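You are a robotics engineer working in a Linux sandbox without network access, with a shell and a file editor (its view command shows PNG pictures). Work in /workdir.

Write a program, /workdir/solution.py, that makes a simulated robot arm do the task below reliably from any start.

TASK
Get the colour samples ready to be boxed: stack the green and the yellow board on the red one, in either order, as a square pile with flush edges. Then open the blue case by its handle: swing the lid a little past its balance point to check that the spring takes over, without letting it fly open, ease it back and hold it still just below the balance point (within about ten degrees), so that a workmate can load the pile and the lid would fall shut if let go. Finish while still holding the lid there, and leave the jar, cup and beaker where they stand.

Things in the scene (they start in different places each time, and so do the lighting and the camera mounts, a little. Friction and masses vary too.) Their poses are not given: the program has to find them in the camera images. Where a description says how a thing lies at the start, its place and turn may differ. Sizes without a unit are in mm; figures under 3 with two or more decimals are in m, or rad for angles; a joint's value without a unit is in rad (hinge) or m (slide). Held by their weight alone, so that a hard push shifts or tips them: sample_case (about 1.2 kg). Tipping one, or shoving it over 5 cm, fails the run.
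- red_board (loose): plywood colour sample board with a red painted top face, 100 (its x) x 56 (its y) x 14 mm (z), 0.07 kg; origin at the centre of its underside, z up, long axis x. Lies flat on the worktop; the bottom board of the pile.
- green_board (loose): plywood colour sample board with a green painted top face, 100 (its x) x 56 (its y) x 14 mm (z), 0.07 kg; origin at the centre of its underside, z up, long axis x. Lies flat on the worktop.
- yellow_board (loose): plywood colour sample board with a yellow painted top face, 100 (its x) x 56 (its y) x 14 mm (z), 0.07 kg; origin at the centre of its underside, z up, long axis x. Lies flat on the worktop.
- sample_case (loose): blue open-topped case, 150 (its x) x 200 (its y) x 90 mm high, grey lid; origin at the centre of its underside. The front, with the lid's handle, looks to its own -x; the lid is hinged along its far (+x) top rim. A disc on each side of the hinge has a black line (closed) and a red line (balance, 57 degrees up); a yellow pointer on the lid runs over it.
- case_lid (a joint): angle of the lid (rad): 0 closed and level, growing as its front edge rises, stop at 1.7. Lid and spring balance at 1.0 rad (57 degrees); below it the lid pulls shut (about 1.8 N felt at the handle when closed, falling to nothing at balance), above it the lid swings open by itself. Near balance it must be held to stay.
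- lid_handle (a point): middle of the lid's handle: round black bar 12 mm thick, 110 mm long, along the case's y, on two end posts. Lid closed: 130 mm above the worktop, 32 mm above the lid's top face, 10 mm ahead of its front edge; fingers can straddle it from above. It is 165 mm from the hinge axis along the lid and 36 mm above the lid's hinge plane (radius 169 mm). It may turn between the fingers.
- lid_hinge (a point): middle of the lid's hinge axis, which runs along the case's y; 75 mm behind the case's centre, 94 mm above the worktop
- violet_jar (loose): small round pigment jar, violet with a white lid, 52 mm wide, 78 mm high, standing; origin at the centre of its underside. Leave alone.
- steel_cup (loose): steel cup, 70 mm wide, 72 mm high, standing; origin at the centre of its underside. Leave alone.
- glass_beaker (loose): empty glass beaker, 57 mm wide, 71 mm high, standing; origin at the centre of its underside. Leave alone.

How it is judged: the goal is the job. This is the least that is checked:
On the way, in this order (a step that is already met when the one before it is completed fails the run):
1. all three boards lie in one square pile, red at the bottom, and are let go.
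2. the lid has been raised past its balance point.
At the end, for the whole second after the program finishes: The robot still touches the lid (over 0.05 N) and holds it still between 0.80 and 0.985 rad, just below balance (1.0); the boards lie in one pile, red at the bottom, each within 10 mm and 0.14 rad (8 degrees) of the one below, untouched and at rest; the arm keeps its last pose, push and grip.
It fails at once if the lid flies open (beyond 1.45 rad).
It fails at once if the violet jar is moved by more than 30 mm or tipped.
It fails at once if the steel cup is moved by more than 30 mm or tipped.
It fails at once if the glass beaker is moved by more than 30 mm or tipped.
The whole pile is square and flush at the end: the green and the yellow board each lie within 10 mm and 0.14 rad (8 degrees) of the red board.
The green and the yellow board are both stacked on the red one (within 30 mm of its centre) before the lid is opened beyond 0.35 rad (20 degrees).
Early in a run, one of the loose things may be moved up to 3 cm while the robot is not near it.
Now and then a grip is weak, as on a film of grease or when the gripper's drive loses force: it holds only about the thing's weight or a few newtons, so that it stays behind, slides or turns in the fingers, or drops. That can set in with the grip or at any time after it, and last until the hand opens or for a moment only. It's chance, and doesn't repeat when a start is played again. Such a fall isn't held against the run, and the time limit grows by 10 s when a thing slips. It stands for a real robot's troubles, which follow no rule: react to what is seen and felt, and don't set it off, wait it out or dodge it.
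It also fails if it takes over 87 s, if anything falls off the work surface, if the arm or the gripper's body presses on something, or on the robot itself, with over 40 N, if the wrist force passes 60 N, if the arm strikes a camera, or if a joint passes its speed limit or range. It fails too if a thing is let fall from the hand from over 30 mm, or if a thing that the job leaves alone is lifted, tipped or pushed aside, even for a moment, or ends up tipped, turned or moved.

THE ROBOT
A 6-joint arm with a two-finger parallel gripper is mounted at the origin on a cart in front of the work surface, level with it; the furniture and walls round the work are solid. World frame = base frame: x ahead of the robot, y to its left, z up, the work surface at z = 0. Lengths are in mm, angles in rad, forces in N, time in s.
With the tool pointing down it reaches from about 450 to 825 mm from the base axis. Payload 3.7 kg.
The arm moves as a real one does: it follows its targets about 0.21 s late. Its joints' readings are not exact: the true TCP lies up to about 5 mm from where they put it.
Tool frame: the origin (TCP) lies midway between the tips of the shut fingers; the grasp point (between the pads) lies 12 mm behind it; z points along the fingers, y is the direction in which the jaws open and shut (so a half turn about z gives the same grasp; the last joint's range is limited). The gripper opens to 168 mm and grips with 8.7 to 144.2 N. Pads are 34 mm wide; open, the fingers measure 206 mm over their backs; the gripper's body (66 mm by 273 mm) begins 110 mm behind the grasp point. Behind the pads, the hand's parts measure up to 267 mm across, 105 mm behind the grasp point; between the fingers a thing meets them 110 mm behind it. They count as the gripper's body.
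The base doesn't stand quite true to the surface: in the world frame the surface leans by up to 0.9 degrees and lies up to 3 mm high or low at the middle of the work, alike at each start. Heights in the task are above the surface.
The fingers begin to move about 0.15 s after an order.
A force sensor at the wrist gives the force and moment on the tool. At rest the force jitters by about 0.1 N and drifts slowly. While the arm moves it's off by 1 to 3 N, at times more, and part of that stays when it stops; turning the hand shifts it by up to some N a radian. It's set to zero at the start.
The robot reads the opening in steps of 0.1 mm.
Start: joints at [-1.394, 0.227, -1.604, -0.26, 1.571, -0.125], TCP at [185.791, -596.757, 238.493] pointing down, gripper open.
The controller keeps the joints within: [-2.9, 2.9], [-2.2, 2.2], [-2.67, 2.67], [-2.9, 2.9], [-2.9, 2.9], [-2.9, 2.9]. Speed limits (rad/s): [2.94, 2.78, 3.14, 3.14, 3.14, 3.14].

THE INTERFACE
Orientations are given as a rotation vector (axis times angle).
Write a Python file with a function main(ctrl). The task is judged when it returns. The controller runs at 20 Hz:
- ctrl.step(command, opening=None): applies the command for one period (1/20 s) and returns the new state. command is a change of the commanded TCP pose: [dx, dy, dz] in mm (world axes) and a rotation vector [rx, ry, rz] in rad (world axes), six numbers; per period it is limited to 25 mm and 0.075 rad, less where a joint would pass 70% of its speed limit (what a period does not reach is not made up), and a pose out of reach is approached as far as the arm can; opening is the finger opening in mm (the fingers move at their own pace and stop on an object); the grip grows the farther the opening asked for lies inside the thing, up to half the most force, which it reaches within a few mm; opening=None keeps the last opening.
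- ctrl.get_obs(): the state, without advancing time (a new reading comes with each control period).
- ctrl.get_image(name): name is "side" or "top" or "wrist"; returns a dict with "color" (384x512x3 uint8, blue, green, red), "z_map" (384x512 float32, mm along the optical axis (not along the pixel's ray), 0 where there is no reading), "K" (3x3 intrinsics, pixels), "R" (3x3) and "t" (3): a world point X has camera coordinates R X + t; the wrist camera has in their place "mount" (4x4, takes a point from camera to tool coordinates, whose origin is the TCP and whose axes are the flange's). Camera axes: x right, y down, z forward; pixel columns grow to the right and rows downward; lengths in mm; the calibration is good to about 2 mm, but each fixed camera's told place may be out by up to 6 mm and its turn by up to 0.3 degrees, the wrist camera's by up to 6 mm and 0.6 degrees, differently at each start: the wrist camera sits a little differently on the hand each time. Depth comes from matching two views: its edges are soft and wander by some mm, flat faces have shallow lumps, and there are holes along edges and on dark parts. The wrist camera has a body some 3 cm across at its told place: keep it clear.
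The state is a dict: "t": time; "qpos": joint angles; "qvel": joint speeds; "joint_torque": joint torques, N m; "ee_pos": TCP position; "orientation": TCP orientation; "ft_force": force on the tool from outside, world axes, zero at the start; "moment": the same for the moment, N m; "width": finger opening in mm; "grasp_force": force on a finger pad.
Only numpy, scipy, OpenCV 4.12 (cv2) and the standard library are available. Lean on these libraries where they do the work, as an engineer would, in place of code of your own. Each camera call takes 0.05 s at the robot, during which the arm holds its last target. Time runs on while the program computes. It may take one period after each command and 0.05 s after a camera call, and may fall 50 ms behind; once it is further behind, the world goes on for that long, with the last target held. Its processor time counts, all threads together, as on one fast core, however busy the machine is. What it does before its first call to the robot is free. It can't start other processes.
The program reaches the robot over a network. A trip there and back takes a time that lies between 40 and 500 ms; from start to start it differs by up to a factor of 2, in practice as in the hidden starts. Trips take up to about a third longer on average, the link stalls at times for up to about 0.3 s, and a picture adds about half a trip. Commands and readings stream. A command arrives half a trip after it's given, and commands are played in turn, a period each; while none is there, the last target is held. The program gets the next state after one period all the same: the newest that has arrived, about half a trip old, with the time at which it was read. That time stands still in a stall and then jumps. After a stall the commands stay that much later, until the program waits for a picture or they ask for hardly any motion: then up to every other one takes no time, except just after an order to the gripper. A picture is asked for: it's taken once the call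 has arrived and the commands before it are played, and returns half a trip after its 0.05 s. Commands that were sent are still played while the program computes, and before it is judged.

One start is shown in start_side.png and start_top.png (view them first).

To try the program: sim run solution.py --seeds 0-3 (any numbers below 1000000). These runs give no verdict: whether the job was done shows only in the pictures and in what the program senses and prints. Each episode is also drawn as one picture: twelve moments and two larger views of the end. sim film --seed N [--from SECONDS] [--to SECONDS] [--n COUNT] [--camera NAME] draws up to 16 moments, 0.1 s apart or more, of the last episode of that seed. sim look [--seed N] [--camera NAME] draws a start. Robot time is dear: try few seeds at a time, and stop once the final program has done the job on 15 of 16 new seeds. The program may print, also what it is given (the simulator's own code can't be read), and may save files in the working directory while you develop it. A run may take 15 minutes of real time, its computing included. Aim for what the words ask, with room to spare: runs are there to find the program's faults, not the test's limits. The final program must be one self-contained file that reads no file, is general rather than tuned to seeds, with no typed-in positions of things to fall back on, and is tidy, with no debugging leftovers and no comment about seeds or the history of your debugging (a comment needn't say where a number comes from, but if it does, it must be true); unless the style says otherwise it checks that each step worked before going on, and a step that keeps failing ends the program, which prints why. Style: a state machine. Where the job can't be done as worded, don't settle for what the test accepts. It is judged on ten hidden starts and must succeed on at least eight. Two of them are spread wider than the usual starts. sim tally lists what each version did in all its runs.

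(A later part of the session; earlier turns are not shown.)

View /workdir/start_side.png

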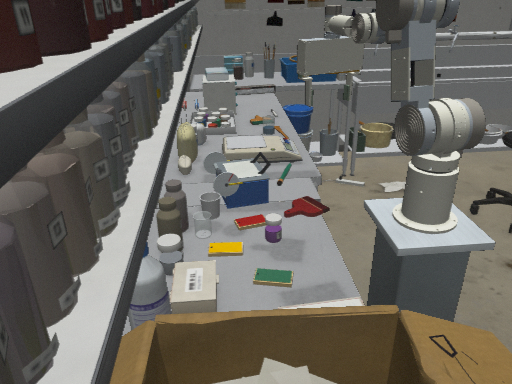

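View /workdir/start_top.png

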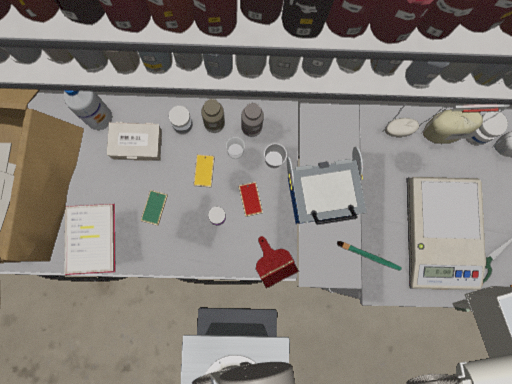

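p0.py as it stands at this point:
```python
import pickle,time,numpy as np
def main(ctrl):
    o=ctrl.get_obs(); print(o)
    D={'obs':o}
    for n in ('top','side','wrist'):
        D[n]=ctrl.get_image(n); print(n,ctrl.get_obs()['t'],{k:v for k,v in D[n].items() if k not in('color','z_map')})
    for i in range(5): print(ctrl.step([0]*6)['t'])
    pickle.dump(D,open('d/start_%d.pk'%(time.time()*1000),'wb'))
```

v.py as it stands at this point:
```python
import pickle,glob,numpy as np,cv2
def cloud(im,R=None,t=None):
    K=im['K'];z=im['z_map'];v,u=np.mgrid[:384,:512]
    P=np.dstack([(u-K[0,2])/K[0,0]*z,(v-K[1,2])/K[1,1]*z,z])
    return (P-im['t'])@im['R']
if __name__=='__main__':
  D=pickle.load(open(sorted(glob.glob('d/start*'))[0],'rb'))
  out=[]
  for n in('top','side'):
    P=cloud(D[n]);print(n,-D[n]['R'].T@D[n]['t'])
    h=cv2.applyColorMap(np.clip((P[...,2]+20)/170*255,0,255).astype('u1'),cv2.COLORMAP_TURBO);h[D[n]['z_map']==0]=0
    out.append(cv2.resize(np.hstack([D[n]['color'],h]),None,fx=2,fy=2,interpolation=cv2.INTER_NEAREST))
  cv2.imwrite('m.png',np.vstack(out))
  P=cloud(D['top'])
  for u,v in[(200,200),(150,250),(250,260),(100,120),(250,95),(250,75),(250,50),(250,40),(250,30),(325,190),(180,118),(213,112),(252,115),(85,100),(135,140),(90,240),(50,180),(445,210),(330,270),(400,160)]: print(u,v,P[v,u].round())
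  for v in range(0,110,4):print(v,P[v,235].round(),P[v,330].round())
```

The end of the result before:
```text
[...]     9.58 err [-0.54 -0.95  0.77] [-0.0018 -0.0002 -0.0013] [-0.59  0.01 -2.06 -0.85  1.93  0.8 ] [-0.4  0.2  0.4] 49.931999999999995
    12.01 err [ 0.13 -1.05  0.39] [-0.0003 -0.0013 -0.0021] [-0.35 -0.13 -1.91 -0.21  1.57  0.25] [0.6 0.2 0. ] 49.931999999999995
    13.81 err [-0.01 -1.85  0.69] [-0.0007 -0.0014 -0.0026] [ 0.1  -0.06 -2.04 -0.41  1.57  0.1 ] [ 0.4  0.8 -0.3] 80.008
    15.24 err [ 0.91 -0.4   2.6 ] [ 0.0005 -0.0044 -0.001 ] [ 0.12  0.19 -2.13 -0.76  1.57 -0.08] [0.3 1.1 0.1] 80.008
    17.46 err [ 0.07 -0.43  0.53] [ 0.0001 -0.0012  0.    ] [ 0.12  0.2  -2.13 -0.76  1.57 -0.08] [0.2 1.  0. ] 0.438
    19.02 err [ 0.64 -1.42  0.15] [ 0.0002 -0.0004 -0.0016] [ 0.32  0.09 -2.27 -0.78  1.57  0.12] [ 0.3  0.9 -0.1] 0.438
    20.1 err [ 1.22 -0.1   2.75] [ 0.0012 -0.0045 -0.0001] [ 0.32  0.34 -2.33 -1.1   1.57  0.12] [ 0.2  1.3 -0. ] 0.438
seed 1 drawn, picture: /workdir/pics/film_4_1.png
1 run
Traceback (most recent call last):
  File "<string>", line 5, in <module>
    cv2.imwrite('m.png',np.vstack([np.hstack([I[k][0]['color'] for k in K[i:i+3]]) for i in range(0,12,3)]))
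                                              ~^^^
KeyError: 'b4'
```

```bash
cd /workdir; python3 -c "
import pickle,cv2,numpy as np
L,I=pickle.load(open('d/p1.pk','rb'))
K=['case0','case1','case2','b0','b1','b2','s1','s2','s3','t2','t3','b3']
cv2.imwrite('m.png',np.vstack([np.hstack([I[k][0]['color'] for k in K[i:i+3]]) for i in range(0,12,3)]))
for p,r,o in L[:70:2]:print(round(o['t'],2),p.round(1),o['ee_pos'].round(1),o['ft_force'].round(1))
for p,r,o in L[-22:]:print(round(o['t'],2),p.round(1),o['ee_pos'].round(1),o['ft_force'].round(1))
print([(round(o['t'],2),o['width']) for p,r,o in L if .5<o['width']<79.9 and o['t']>14])
"
```

View /workdir/m.png

```text
0.41 [ 186.2 -595.8  238. ] [ 185.7 -596.3  238. ] [-0.  0.  0.]
0.51 [ 189.6 -591.4  238. ] [ 185.7 -596.3  238. ] [0.  0.1 0.1]
0.62 [ 196.3 -583.2  238. ] [ 185.7 -596.3  238. ] [-0.1  0.  -0.2]
0.7 [ 205.7 -571.4  238.1] [ 186.  -595.8  238.2] [-0.4 -0.5 -0.3]
0.82 [ 217.6 -556.6  238.2] [ 189.3 -591.4  237.9] [-1.  -0.8 -0.3]
0.93 [ 231.7 -539.1  238.3] [ 195.5 -584.   237.9] [-1.3 -0.7 -0.8]
1.02 [ 247.6 -519.3  238.4] [ 204.6 -573.1  238.4] [-1.1 -0.9 -0. ]
1.12 [ 265.  -497.6  238.5] [ 215.2 -560.5  238.9] [-1.3 -0.9 -0.3]
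1.23 [ 283.6 -474.5  238.6] [ 229.8 -542.7  239.3] [-1.1 -0.3  0.1]
1.31 [ 302.9 -450.4  238.8] [ 242.5 -527.1  239.5] [-0.9  0.1  1.4]
1.43 [ 322.8 -425.6  238.9] [ 262.1 -502.9  239.9] [ 2.   0.6 -0.8]
1.5 [ 342.9 -400.7  239. ] [ 275.6 -486.2  240.1] [-0.2 -0.1 -0.2]
1.62 [ 362.8 -375.9  239.2] [ 299.3 -456.9  240.5] [ 0.2  2.3 -1.3]
1.73 [ 382.2 -351.8  239.3] [ 317.2 -435.1  241. ] [-1.1 -0.   0. ]
1.82 [ 400.7 -328.7  239.4] [ 335.2 -413.   241.2] [0.6 0.9 1.8]
1.93 [ 418.1 -307.   239.6] [ 354.2 -389.3  241.2] [1.2 0.1 0.4]
2.02 [ 434.  -287.2  239.7] [ 373.6 -365.3  241.4] [-0.1  0.5 -0.5]
2.12 [ 448.1 -269.7  239.8] [ 392.4 -341.8  241.6] [-0.1  2.4  0.2]
2.23 [ 460.  -254.9  239.9] [ 410.1 -319.4  241.7] [ 3.   1.5 -0.3]
2.32 [ 469.5 -243.1  239.9] [ 424.8 -299.9  241.4] [1.8 1.6 0.4]
2.42 [ 476.1 -234.9  240. ] [ 439.5 -280.9  241.3] [0.9 0.2 0.8]
2.52 [ 479.6 -230.6  240. ] [ 452.4 -264.3  241.2] [0.6 1.8 1.4]
2.62 [ 480. -230.  240.] [ 462.9 -250.6  241. ] [1.5 1.8 1.3]
2.73 [ 480. -230.  240.] [ 471.5 -239.8  240.9] [1.3 0.9 0.6]
2.82 [ 480. -230.  240.] [ 476.  -234.5  240.6] [0.7 1.4 0.6]
2.92 [ 480. -230.  240.] [ 478.2 -232.1  240.3] [ 0.5  1.1 -0.1]
3.02 [ 480. -230.  240.] [ 479.  -231.6  240.5] [ 0.4  0.8 -0.1]
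3.12 [ 480. -230.  240.] [ 479.4 -231.4  240.7] [0.2 0.7 0.2]
3.69 [ 480.  -230.   239.9] [ 480.  -230.5  240.5] [ 0.3  0.8 -0. ]
3.78 [ 480.  -229.6  238.9] [ 480.1 -230.5  240.5] [ 0.3  0.9 -0. ]
3.9 [ 480.  -229.   237.2] [ 480.1 -230.5  240.5] [ 0.1  0.9 -0.1]
4.0 [ 480.  -228.1  234.8] [ 480.4 -230.6  240.7] [ 0.1  0.9 -0.4]
4.09 [ 480.  -226.9  231.8] [ 480.8 -230.5  240.5] [0.6 0.7 0.1]
4.2 [ 480.  -225.7  228.5] [ 480.6 -229.8  238.6] [0.3 0.3 0.1]
4.29 [ 480.  -224.3  224.8] [ 480.6 -229.   236.5] [0.7 0.7 0.3]
19.07 [440.  230.   97.8] [440.5 228.7 100.2] [ 0.3  0.9 -0. ]
19.12 [440.  230.   91.7] [440.5 228.9 100.3] [ 0.2  0.9 -0.1]
19.17 [440.  230.   82.7] [440.4 229.  100.3] [0.2 0.8 0.1]
19.2 [440.  230.   71.8] [440.3 229.1 100.4] [0.2 1.  0.1]
19.27 [440. 230.  60.] [440.4 229.4 100.5] [ 0.4  0.9 -0.1]
19.32 [440.  230.   48.2] [440.9 229.7 100.5] [0.2 0.7 1.1]
19.38 [440.  230.   37.3] [441.8 230.   99.3] [0.3 0.7 2.4]
19.43 [440.  230.   28.3] [442.6 230.4  95.9] [1.  1.1 2.9]
19.47 [440.  230.   22.2] [443.  230.5  91. ] [-0.   0.9  2.5]
19.52 [440. 230.  20.] [443.2 230.6  82.8] [0.2 1.7 1.9]
19.57 [440. 230.  20.] [443.  230.5  71. ] [0.5 1.4 0.9]
19.62 [440. 230.  20.] [442.4 230.3  59.9] [-0.2  1.2  0.4]
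19.68 [440. 230.  20.] [441.4 230.   48.7] [-0.8  0.3 -0.3]
19.73 [440. 230.  20.] [440.1 229.6  38.5] [ 0.1  1.  -1.5]
19.77 [440. 230.  20.] [439.  229.2  31.4] [ 0.9  0.3 -2.3]
19.82 [440. 230.  20.] [437.9 228.8  25.3] [ 0.6  0.5 -2.5]
19.88 [440. 230.  20.] [437.7 228.8  21.6] [ 0.1  1.  -2.2]
19.93 [440. 230.  20.] [438.4 229.   20.9] [ 0.   0.9 -1.5]
19.97 [440. 230.  20.] [439.3 229.3  21.3] [ 0.3  1.4 -0.2]
20.02 [440. 230.  20.] [440.5 229.7  22.2] [0.3 1.2 0. ]
20.07 [440. 230.  20.] [441.  229.8  22.6] [-0.   1.1  0.4]
20.1 [440. 230.  20.] [441.2 229.9  22.7] [ 0.2  1.3 -0. ]
[(16.06, 78.83999999999999), (16.11, 73.73), (16.15, 68.036), (16.22, 58.108), (16.26, 51.684), (16.32, 42.632), (16.36, 36.062), (16.41, 28.323999999999998), (16.47, 19.126), (16.51, 12.702), (16.54, 7.446), (16.61, 1.898), (16.65, 0.73)]
```

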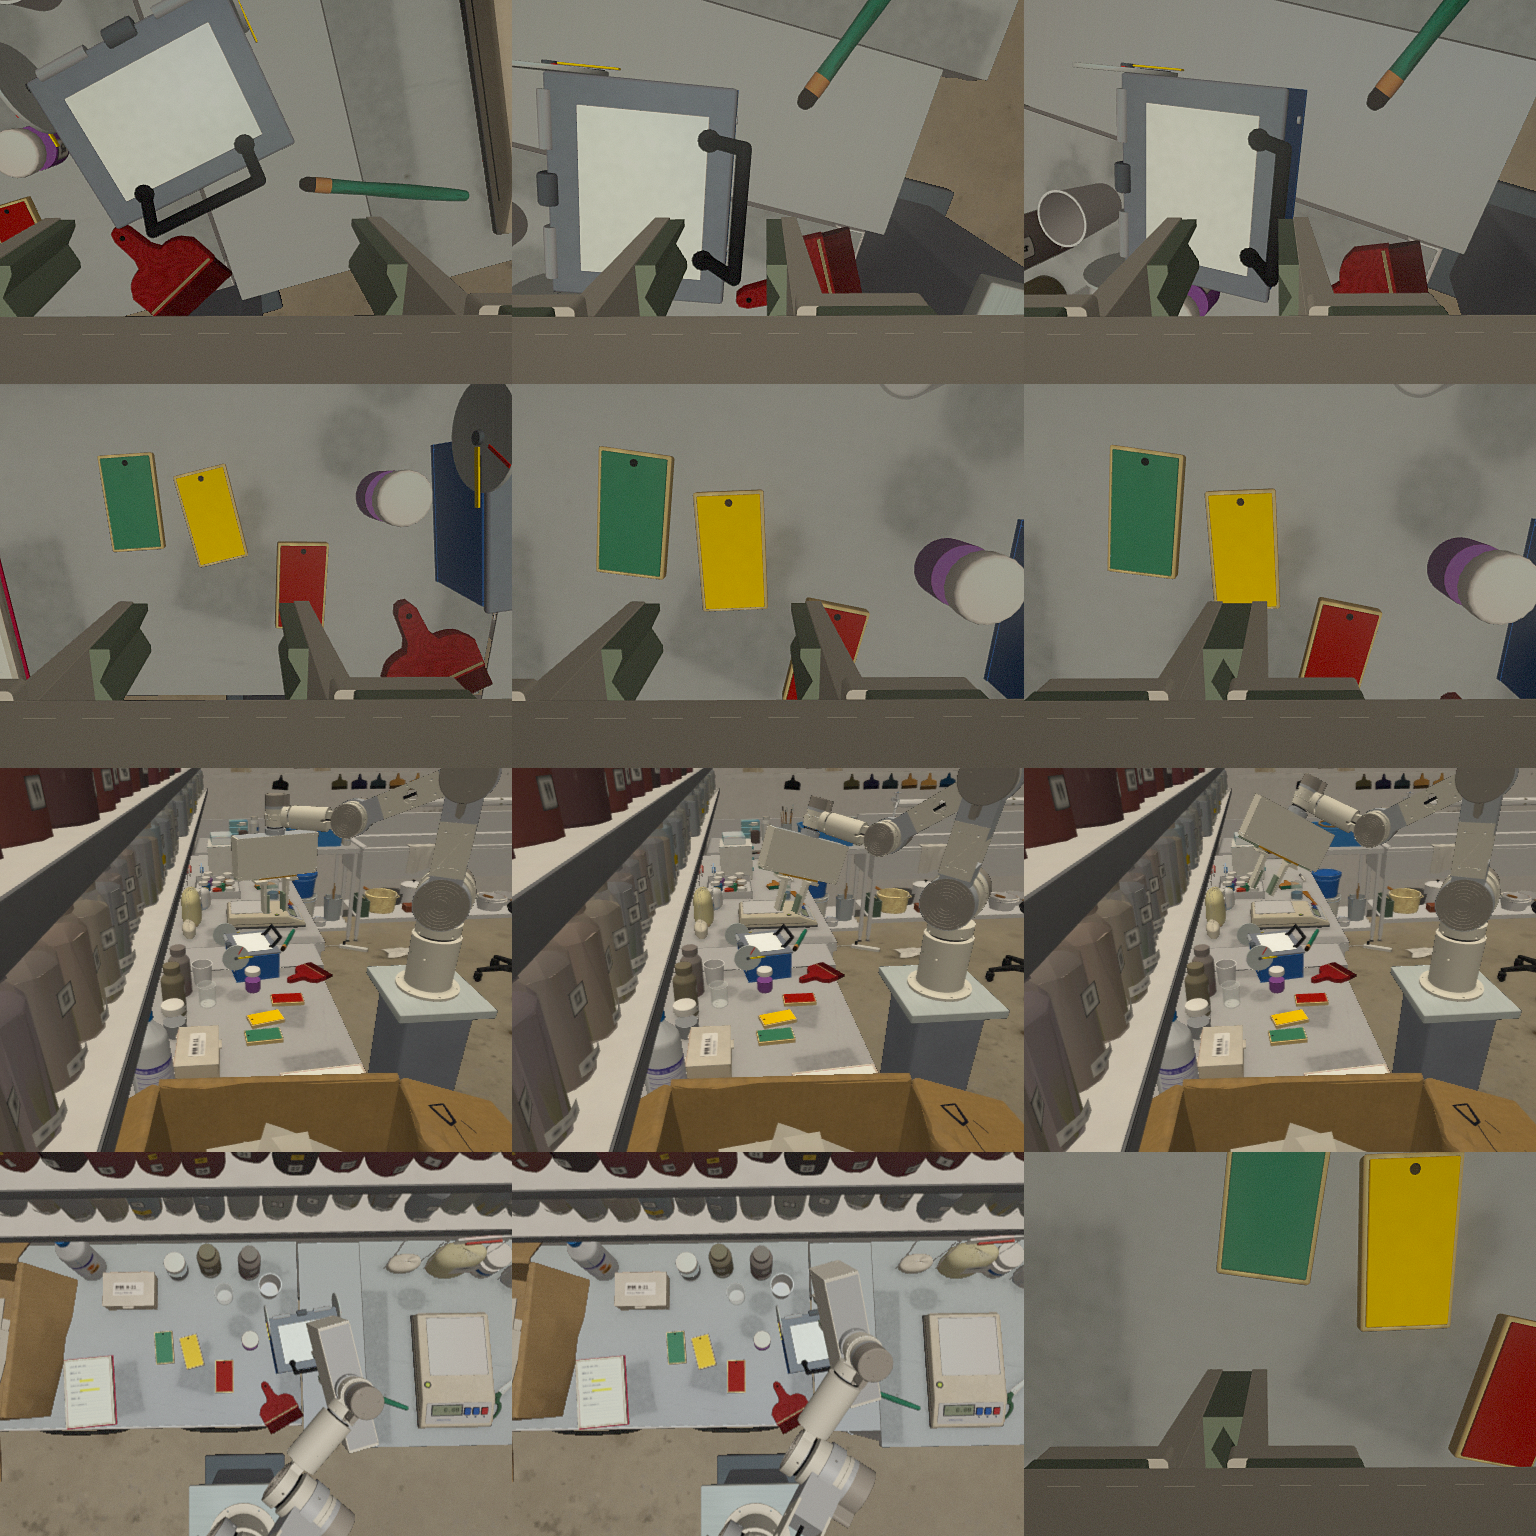

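```bash
cd /workdir; cat > v2.py <<'E'
import pickle,cv2,numpy as np
from scipy.spatial.transform import Rotation as Rot
L,I=pickle.load(open('d/p1.pk','rb'))
def tool(im):
    K=im['K'];z=im['z_map'];v,u=np.mgrid[:384,:512]
    P=np.dstack([(u-K[0,2])/K[0,0]*z,(v-K[1,2])/K[1,1]*z,z]);M=im['mount']
    return P@M[:3,:3].T+M[:3,3]
rows=[]
for k,lo,hi in(('b1',-130,110),('case1',-130,210)):
    im,o=I[k];T=tool(im)
    h=cv2.applyColorMap(np.clip((T[...,2]-lo)/(hi-lo)*255,0,255).astype('u1'),cv2.COLORMAP_TURBO);h[im['z_map']==0]=0
    rows.append(cv2.resize(np.hstack([cv2.convertScaleAbs(im['color'],alpha=1.5),h]),None,fx=2,fy=2,interpolation=cv2.INTER_CUBIC))
cv2.imwrite('m.png',np.vstack(rows))
im,o=I['b2'];T=tool(im)
for v in range(214,330,4):print(v,T[v,212].round(1),T[v,236].round(1),im['color'][v,212],im['color'][v,236])
for k in('b0','b1','b2','b3','case0','case1'):
    im,o=I[k];W=Rot.from_rotvec(o['orientation']).apply(tool(im).reshape(-1,3))+o['ee_pos']
    m=(abs(W[:,2])<12)&(im['z_map'].ravel()>0)
    for i in range(6):
        A=np.c_[W[:,:2]-[520,100],np.ones(len(W))];c=np.linalg.lstsq(A[m],W[m,2],rcond=None)[0];r=W[:,2]-A@c;m=(abs(r)<3)&(im['z_map'].ravel()>0)
    print(k,c.round(4),r[m].std(),m.sum())
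E
python3 v2.py
```

View /workdir/m.png

```text
214 [-12.4 -14.9  83. ] [-11.9   5.3  81.3] [  0 147 182] [  0 149 183]
218 [  87.3   20.  -219.8] [ 8.7  8.7 10.7] [  0 156 194] [74 77 83]
222 [ 13.4  -4.2 -10.5] [ 13.8   9.8 -11.6] [44 55 54] [74 88 93]
226 [ 13.7  -3.4 -17.9] [ 13.9  10.1 -18.5] [49 61 59] [75 85 92]
230 [ 13.1  -3.  -22.7] [ 14.   10.4 -25. ] [38 48 45] [69 81 89]
234 [ 13.1  -2.3 -28.9] [ 13.8  10.7 -30.5] [44 59 52] [69 83 90]
238 [ 12.8  -1.8 -33.7] [ 13.5  10.9 -35.5] [42 55 49] [71 84 91]
242 [ 12.9  -1.2 -39.4] [ 13.9  11.2 -41.9] [40 51 46] [69 87 94]
246 [ 12.8  -0.7 -44.4] [ 14.4  11.5 -48.1] [51 60 53] [73 84 93]
250 [ 13.4   0.  -50.7] [ 14.3  11.7 -52.7] [39 49 45] [68 83 91]
254 [ 13.    0.4 -54.5] [ 14.   11.8 -56.7] [43 53 48] [72 84 91]
258 [ 13.3   1.  -59.6] [ 14.   12.  -61.1] [44 55 51] [74 82 88]
262 [ 13.    1.3 -63.2] [ 13.8  12.2 -64.7] [37 53 52] [74 83 91]
266 [ 12.2   1.6 -65.4] [ 13.5  12.3 -68.1] [ 86 110 105] [72 83 91]
270 [  9.7   1.4 -64.5] [ 13.8  12.5 -72.5] [ 83 107  99] [67 84 88]
274 [  8.3   1.5 -65.6] [ 14.2  12.8 -77. ] [ 91 111 107] [73 84 90]
278 [  6.4   1.4 -65.5] [ 13.9  12.9 -80. ] [ 88 111 106] [76 85 94]
282 [  4.6   1.4 -65.9] [ 14.1  13.1 -83.7] [ 91 112 107] [68 82 88]
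286 [  4.2   1.7 -68.8] [ 14.1  13.2 -86.9] [ 88 110 103] [71 84 91]
290 [  2.9   1.8 -69.9] [ 14.3  13.3 -90.2] [ 91 112 103] [72 85 87]
294 [ 17.6   5.3 -99. ] [  20.2   14.  -103.5] [65 75 85] [72 84 88]
298 [  24.2    6.9 -112.9] [  24.4   14.5 -113.1] [70 80 90] [67 79 84]
302 [  24.8    7.3 -116.1] [  24.4   14.6 -115.4] [71 79 87] [69 80 86]
306 [  24.3    7.4 -117.6] [  24.4   14.7 -117.7] [114 131 140] [57 69 71]
310 [  23.7    7.5 -118.8] [  24.3   14.8 -119.8] [137 158 167] [44 54 50]
314 [  23.3    7.7 -120.3] [  26.8   15.1 -125.8] [140 160 171] [41 58 46]
318 [  30.3    9.2 -133. ] [  30.7   15.5 -133.6] [64 80 85] [71 82 89]
322 [  30.5    9.4 -135. ] [  30.4   15.5 -135. ] [69 80 84] [74 82 90]
326 [  29.7    9.5 -135.6] [  29.3   15.5 -135.1] [66 76 84] [69 81 91]
b0 [0.0037 0.0181 3.2593] 0.9189119786315284 99848
b1 [1.7000e-03 1.7300e-02 2.3035e+00] 0.797718684713514 111570
b2 [0.0031 0.0174 3.0734] 0.7977505018096653 111927
b3 [0.0014 0.0174 1.1645] 0.721990524200919 105403
case0 [0.006  0.0161 4.775 ] 1.0085927772544665 69029
case1 [0.0094 0.0166 4.7373] 0.9562104647687301 63136
```

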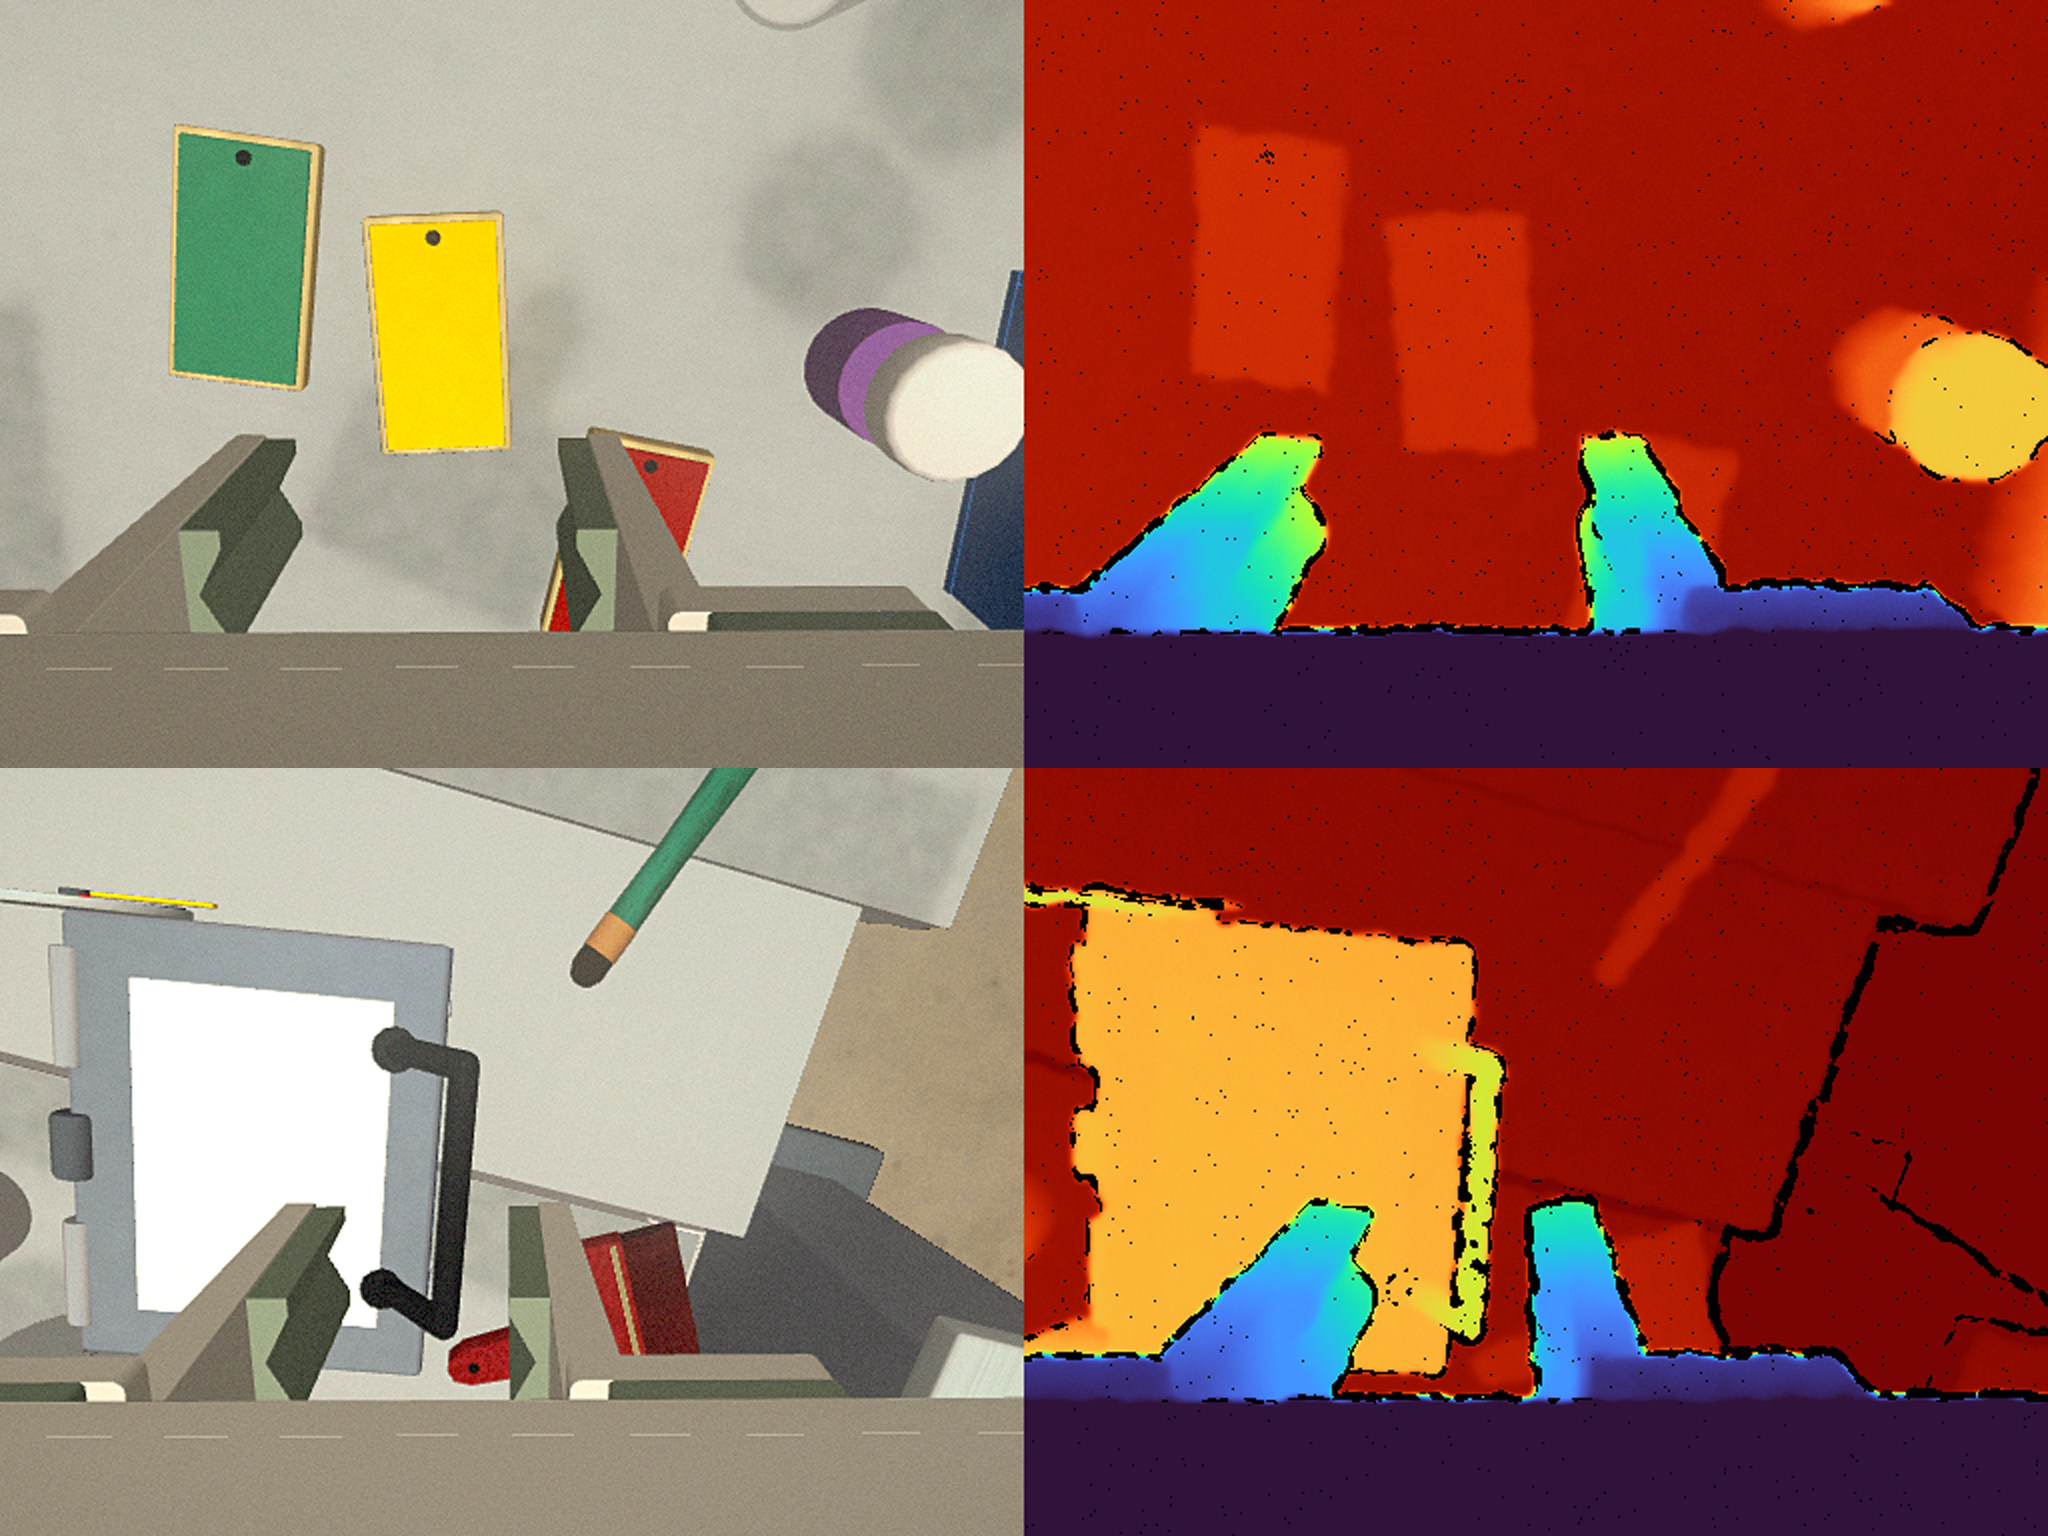

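```bash
cd /workdir; rm d/start*; cat > p0.py <<'E'
import pickle,time,numpy as np
def main(ctrl):
    D={'obs':ctrl.get_obs()}
    for n in ('top','side','wrist'): D[n]=ctrl.get_image(n)
    for i in range(22): ctrl.step([0]*6,80)
    D['w80']=ctrl.get_image('wrist');D['o80']=ctrl.get_obs()
    f='d/start_%d.pk'%(time.time()*1000);print(f)
    pickle.dump(D,open(f,'wb'))
E
sim run p0.py --seeds 0-7 | grep -E "^seed.*ran|start_"; rm pics/look*; for s in $(seq 10 39); do sim look --seed $s --camera top >/dev/null; done; python3 -c "
import cv2,numpy as np,glob
F=sorted(glob.glob('pics/look*'),key=lambda f:int(f[10:-4]))
I=[cv2.imread(f)[80:290,80:420] for f in F]
cv2.imwrite('m.png',np.vstack([np.hstack(I[i:i+5]) for i in range(0,30,5)]))"
```

View /workdir/m.png

```text
seed 0: ran (3.27 s)
    d/start_1799213933385.pk
seed 1: ran (3.3 s)
    d/start_1799213933541.pk
seed 2: ran (3.36 s)
    d/start_1799213934232.pk
seed 3: ran (3.33 s)
    d/start_1799213934437.pk
seed 4: ran (3.38 s)
    d/start_1799213937171.pk
seed 5: ran (3.32 s)
    d/start_1799213937223.pk
seed 6: ran (3.11 s)
    d/start_1799213937670.pk
seed 7: ran (3.26 s)
    d/start_1799213938765.pk
```

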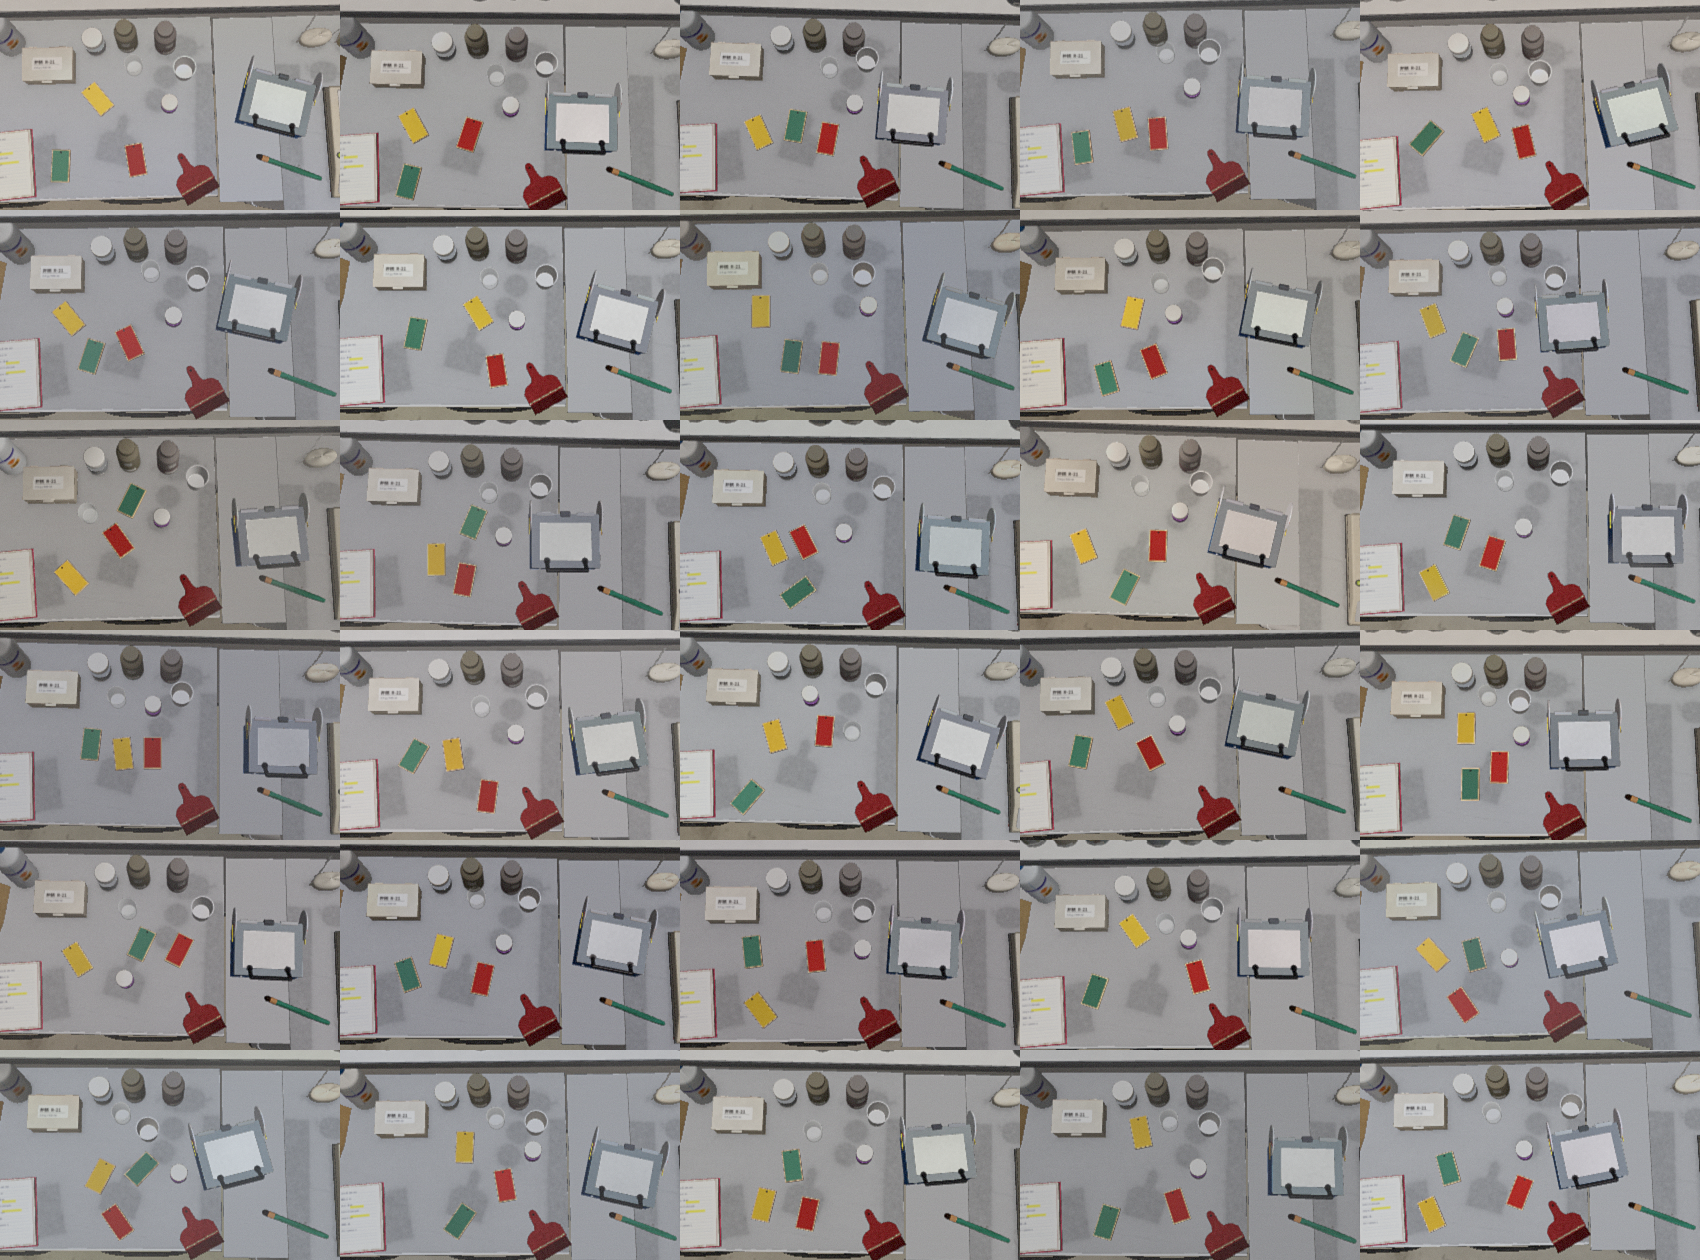

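```bash
cd /workdir; cat > v3.py <<'E'
import pickle,cv2,numpy as np,glob
from v import cloud
def tool(im):
    K=im['K'];z=im['z_map'];v,u=np.mgrid[:384,:512]
    P=np.dstack([(u-K[0,2])/K[0,0]*z,(v-K[1,2])/K[1,1]*z,z]);M=im['mount']
    return P@M[:3,:3].T+M[:3,3]
T_=[]
for f in sorted(glob.glob('d/start*')):
    D=pickle.load(open(f,'rb'));im=D['w80'];T=tool(im)
    c=cv2.GaussianBlur(im['color'],(3,3),0).astype(float)
    m=(im['z_map']>0)&(abs(T[...,2]+65)<14)&(abs(T[...,0]-8)<18)&(abs(abs(T[...,1])-45)<16)&(c[...,1]>c[...,2]*1.01)&(c[...,1]>c[...,0]*1.1)
    th,_=cv2.threshold(c[...,1][m].astype('u1'),0,255,cv2.THRESH_OTSU)
    m&=c[...,1]>th
    m=cv2.morphologyEx(m.astype('u1'),cv2.MORPH_OPEN,np.ones((3,3)))>0
    e=cv2.erode(m.astype('u1'),np.ones((5,5)))>0
    body=(T[...,2]<-128)&(im['z_map']>0);body[:,:100]=0;body[:,400:]=0
    s=''
    for sg in(-1,1):
        k=e&(T[...,1]*sg>0);kk=m&(T[...,1]*sg>0);s+=' | %d z%.1f y%.1f x%.1f'%(k.sum(),np.median(T[k][:,2]),np.median(T[kk][:,1]),np.percentile(T[kk][:,0],97))
    print(D['o80']['width'],th,s,'body x %.1f'%np.median(T[body][:,0]),'zmax %.1f'%np.percentile(T[(T[...,2]<-110)&(abs(T[...,1])<20)&(im['z_map']>0)][:,2],97))
    v=cv2.convertScaleAbs(im['color'],alpha=1.6);v[e]=(0,0,255);T_.append(cv2.resize(v[190:350,40:400],None,fx=2,fy=2))
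cv2.imwrite('m.png',np.vstack([np.hstack(T_[i:i+2]) for i in range(0,8,2)]))
L,I=pickle.load(open('d/p1.pk','rb'))
h=cv2.cvtColor(I['b1'][0]['color'],cv2.COLOR_BGR2HSV)
print(h[120,82:92].tolist(),h[120,150:165].tolist(),h[160,183:192].tolist(),h[240,330:352].tolist(),sep='\n')
P=cloud(D['side']);m=(P[...,0]>700)&(P[...,0]<800)&(P[...,2]>250)&(P[...,2]<480)&(P[...,1]>-100)&(P[...,1]<700)&(D['side']['z_map']>0)
for z in range(300,480,10):
    k=m&(abs(P[...,2]-z)<5)
    if k.sum():print(z,k.sum(),np.percentile(P[k][:,0],[2,50]).round())
E
python3 v3.py
```

View /workdir/m.png

```text
80.008 87.0  | 330 z-66.4 y-44.5 x11.1 | 339 z-65.7 y47.2 x11.4 body x 28.9 zmax -132.8
80.008 94.0  | 334 z-65.7 y-49.9 x12.2 | 249 z-65.5 y41.2 x12.5 body x 30.0 zmax -132.8
80.008 94.0  | 268 z-63.7 y-45.1 x10.8 | 312 z-64.1 y46.2 x10.5 body x 27.9 zmax -130.7
80.008 98.0  | 379 z-67.0 y-46.0 x14.8 | 378 z-66.6 y45.5 x14.7 body x 32.6 zmax -134.1
80.008 108.0  | 307 z-60.0 y-45.9 x15.6 | 257 z-59.9 y45.4 x16.3 body x 33.6 zmax -128.2
80.008 111.0  | 309 z-60.9 y-44.8 x19.0 | 268 z-61.2 y46.8 x18.4 body x 36.1 zmax -129.8
80.008 101.0  | 377 z-69.1 y-44.1 x14.2 | 340 z-68.9 y47.0 x14.3 body x 32.1 zmax -135.6
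80.008 99.0  | 321 z-65.2 y-47.9 x13.3 | 319 z-65.3 y43.9 x14.2 body x 32.1 zmax -132.7
[[24, 27, 133], [23, 23, 132], [30, 17, 132], [22, 62, 132], [21, 122, 150], [21, 122, 171], [60, 84, 91], [72, 141, 98], [73, 114, 101], [70, 128, 100]]
[[71, 134, 101], [72, 116, 101], [31, 98, 94], [23, 119, 157], [22, 109, 154], [20, 119, 157], [21, 138, 118], [18, 130, 92], [20, 142, 77], [22, 41, 119], [30, 19, 135], [24, 19, 134], [24, 19, 132], [28, 23, 131], [25, 22, 130]]
[[21, 31, 138], [34, 14, 132], [20, 125, 124], [22, 121, 148], [24, 98, 159], [23, 222, 145], [25, 255, 179], [25, 255, 180], [25, 255, 177]]
[[4, 194, 122], [1, 183, 120], [2, 185, 123], [3, 204, 120], [4, 193, 120], [1, 198, 121], [3, 196, 120], [2, 192, 122], [5, 210, 120], [3, 191, 124], [3, 190, 118], [1, 181, 121], [2, 204, 120], [2, 185, 120], [3, 206, 120], [2, 184, 119], [2, 180, 122], [3, 184, 122], [3, 195, 119], [1, 182, 122], [1, 182, 119], [177, 225, 112]]
300 2 [789. 791.]
310 1 [783. 783.]
320 3 [781. 782.]
330 5 [778. 778.]
340 1 [775. 775.]
350 5 [769. 770.]
360 2 [767. 767.]
370 3 [762. 764.]
380 5 [759. 760.]
390 32 [753. 755.]
400 54 [749. 752.]
410 140 [746. 750.]
420 338 [745. 748.]
430 3171 [747. 766.]
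440 697 [752. 779.]
450 503 [774. 784.]
460 558 [774. 786.]
470 382 [780. 786.]
```

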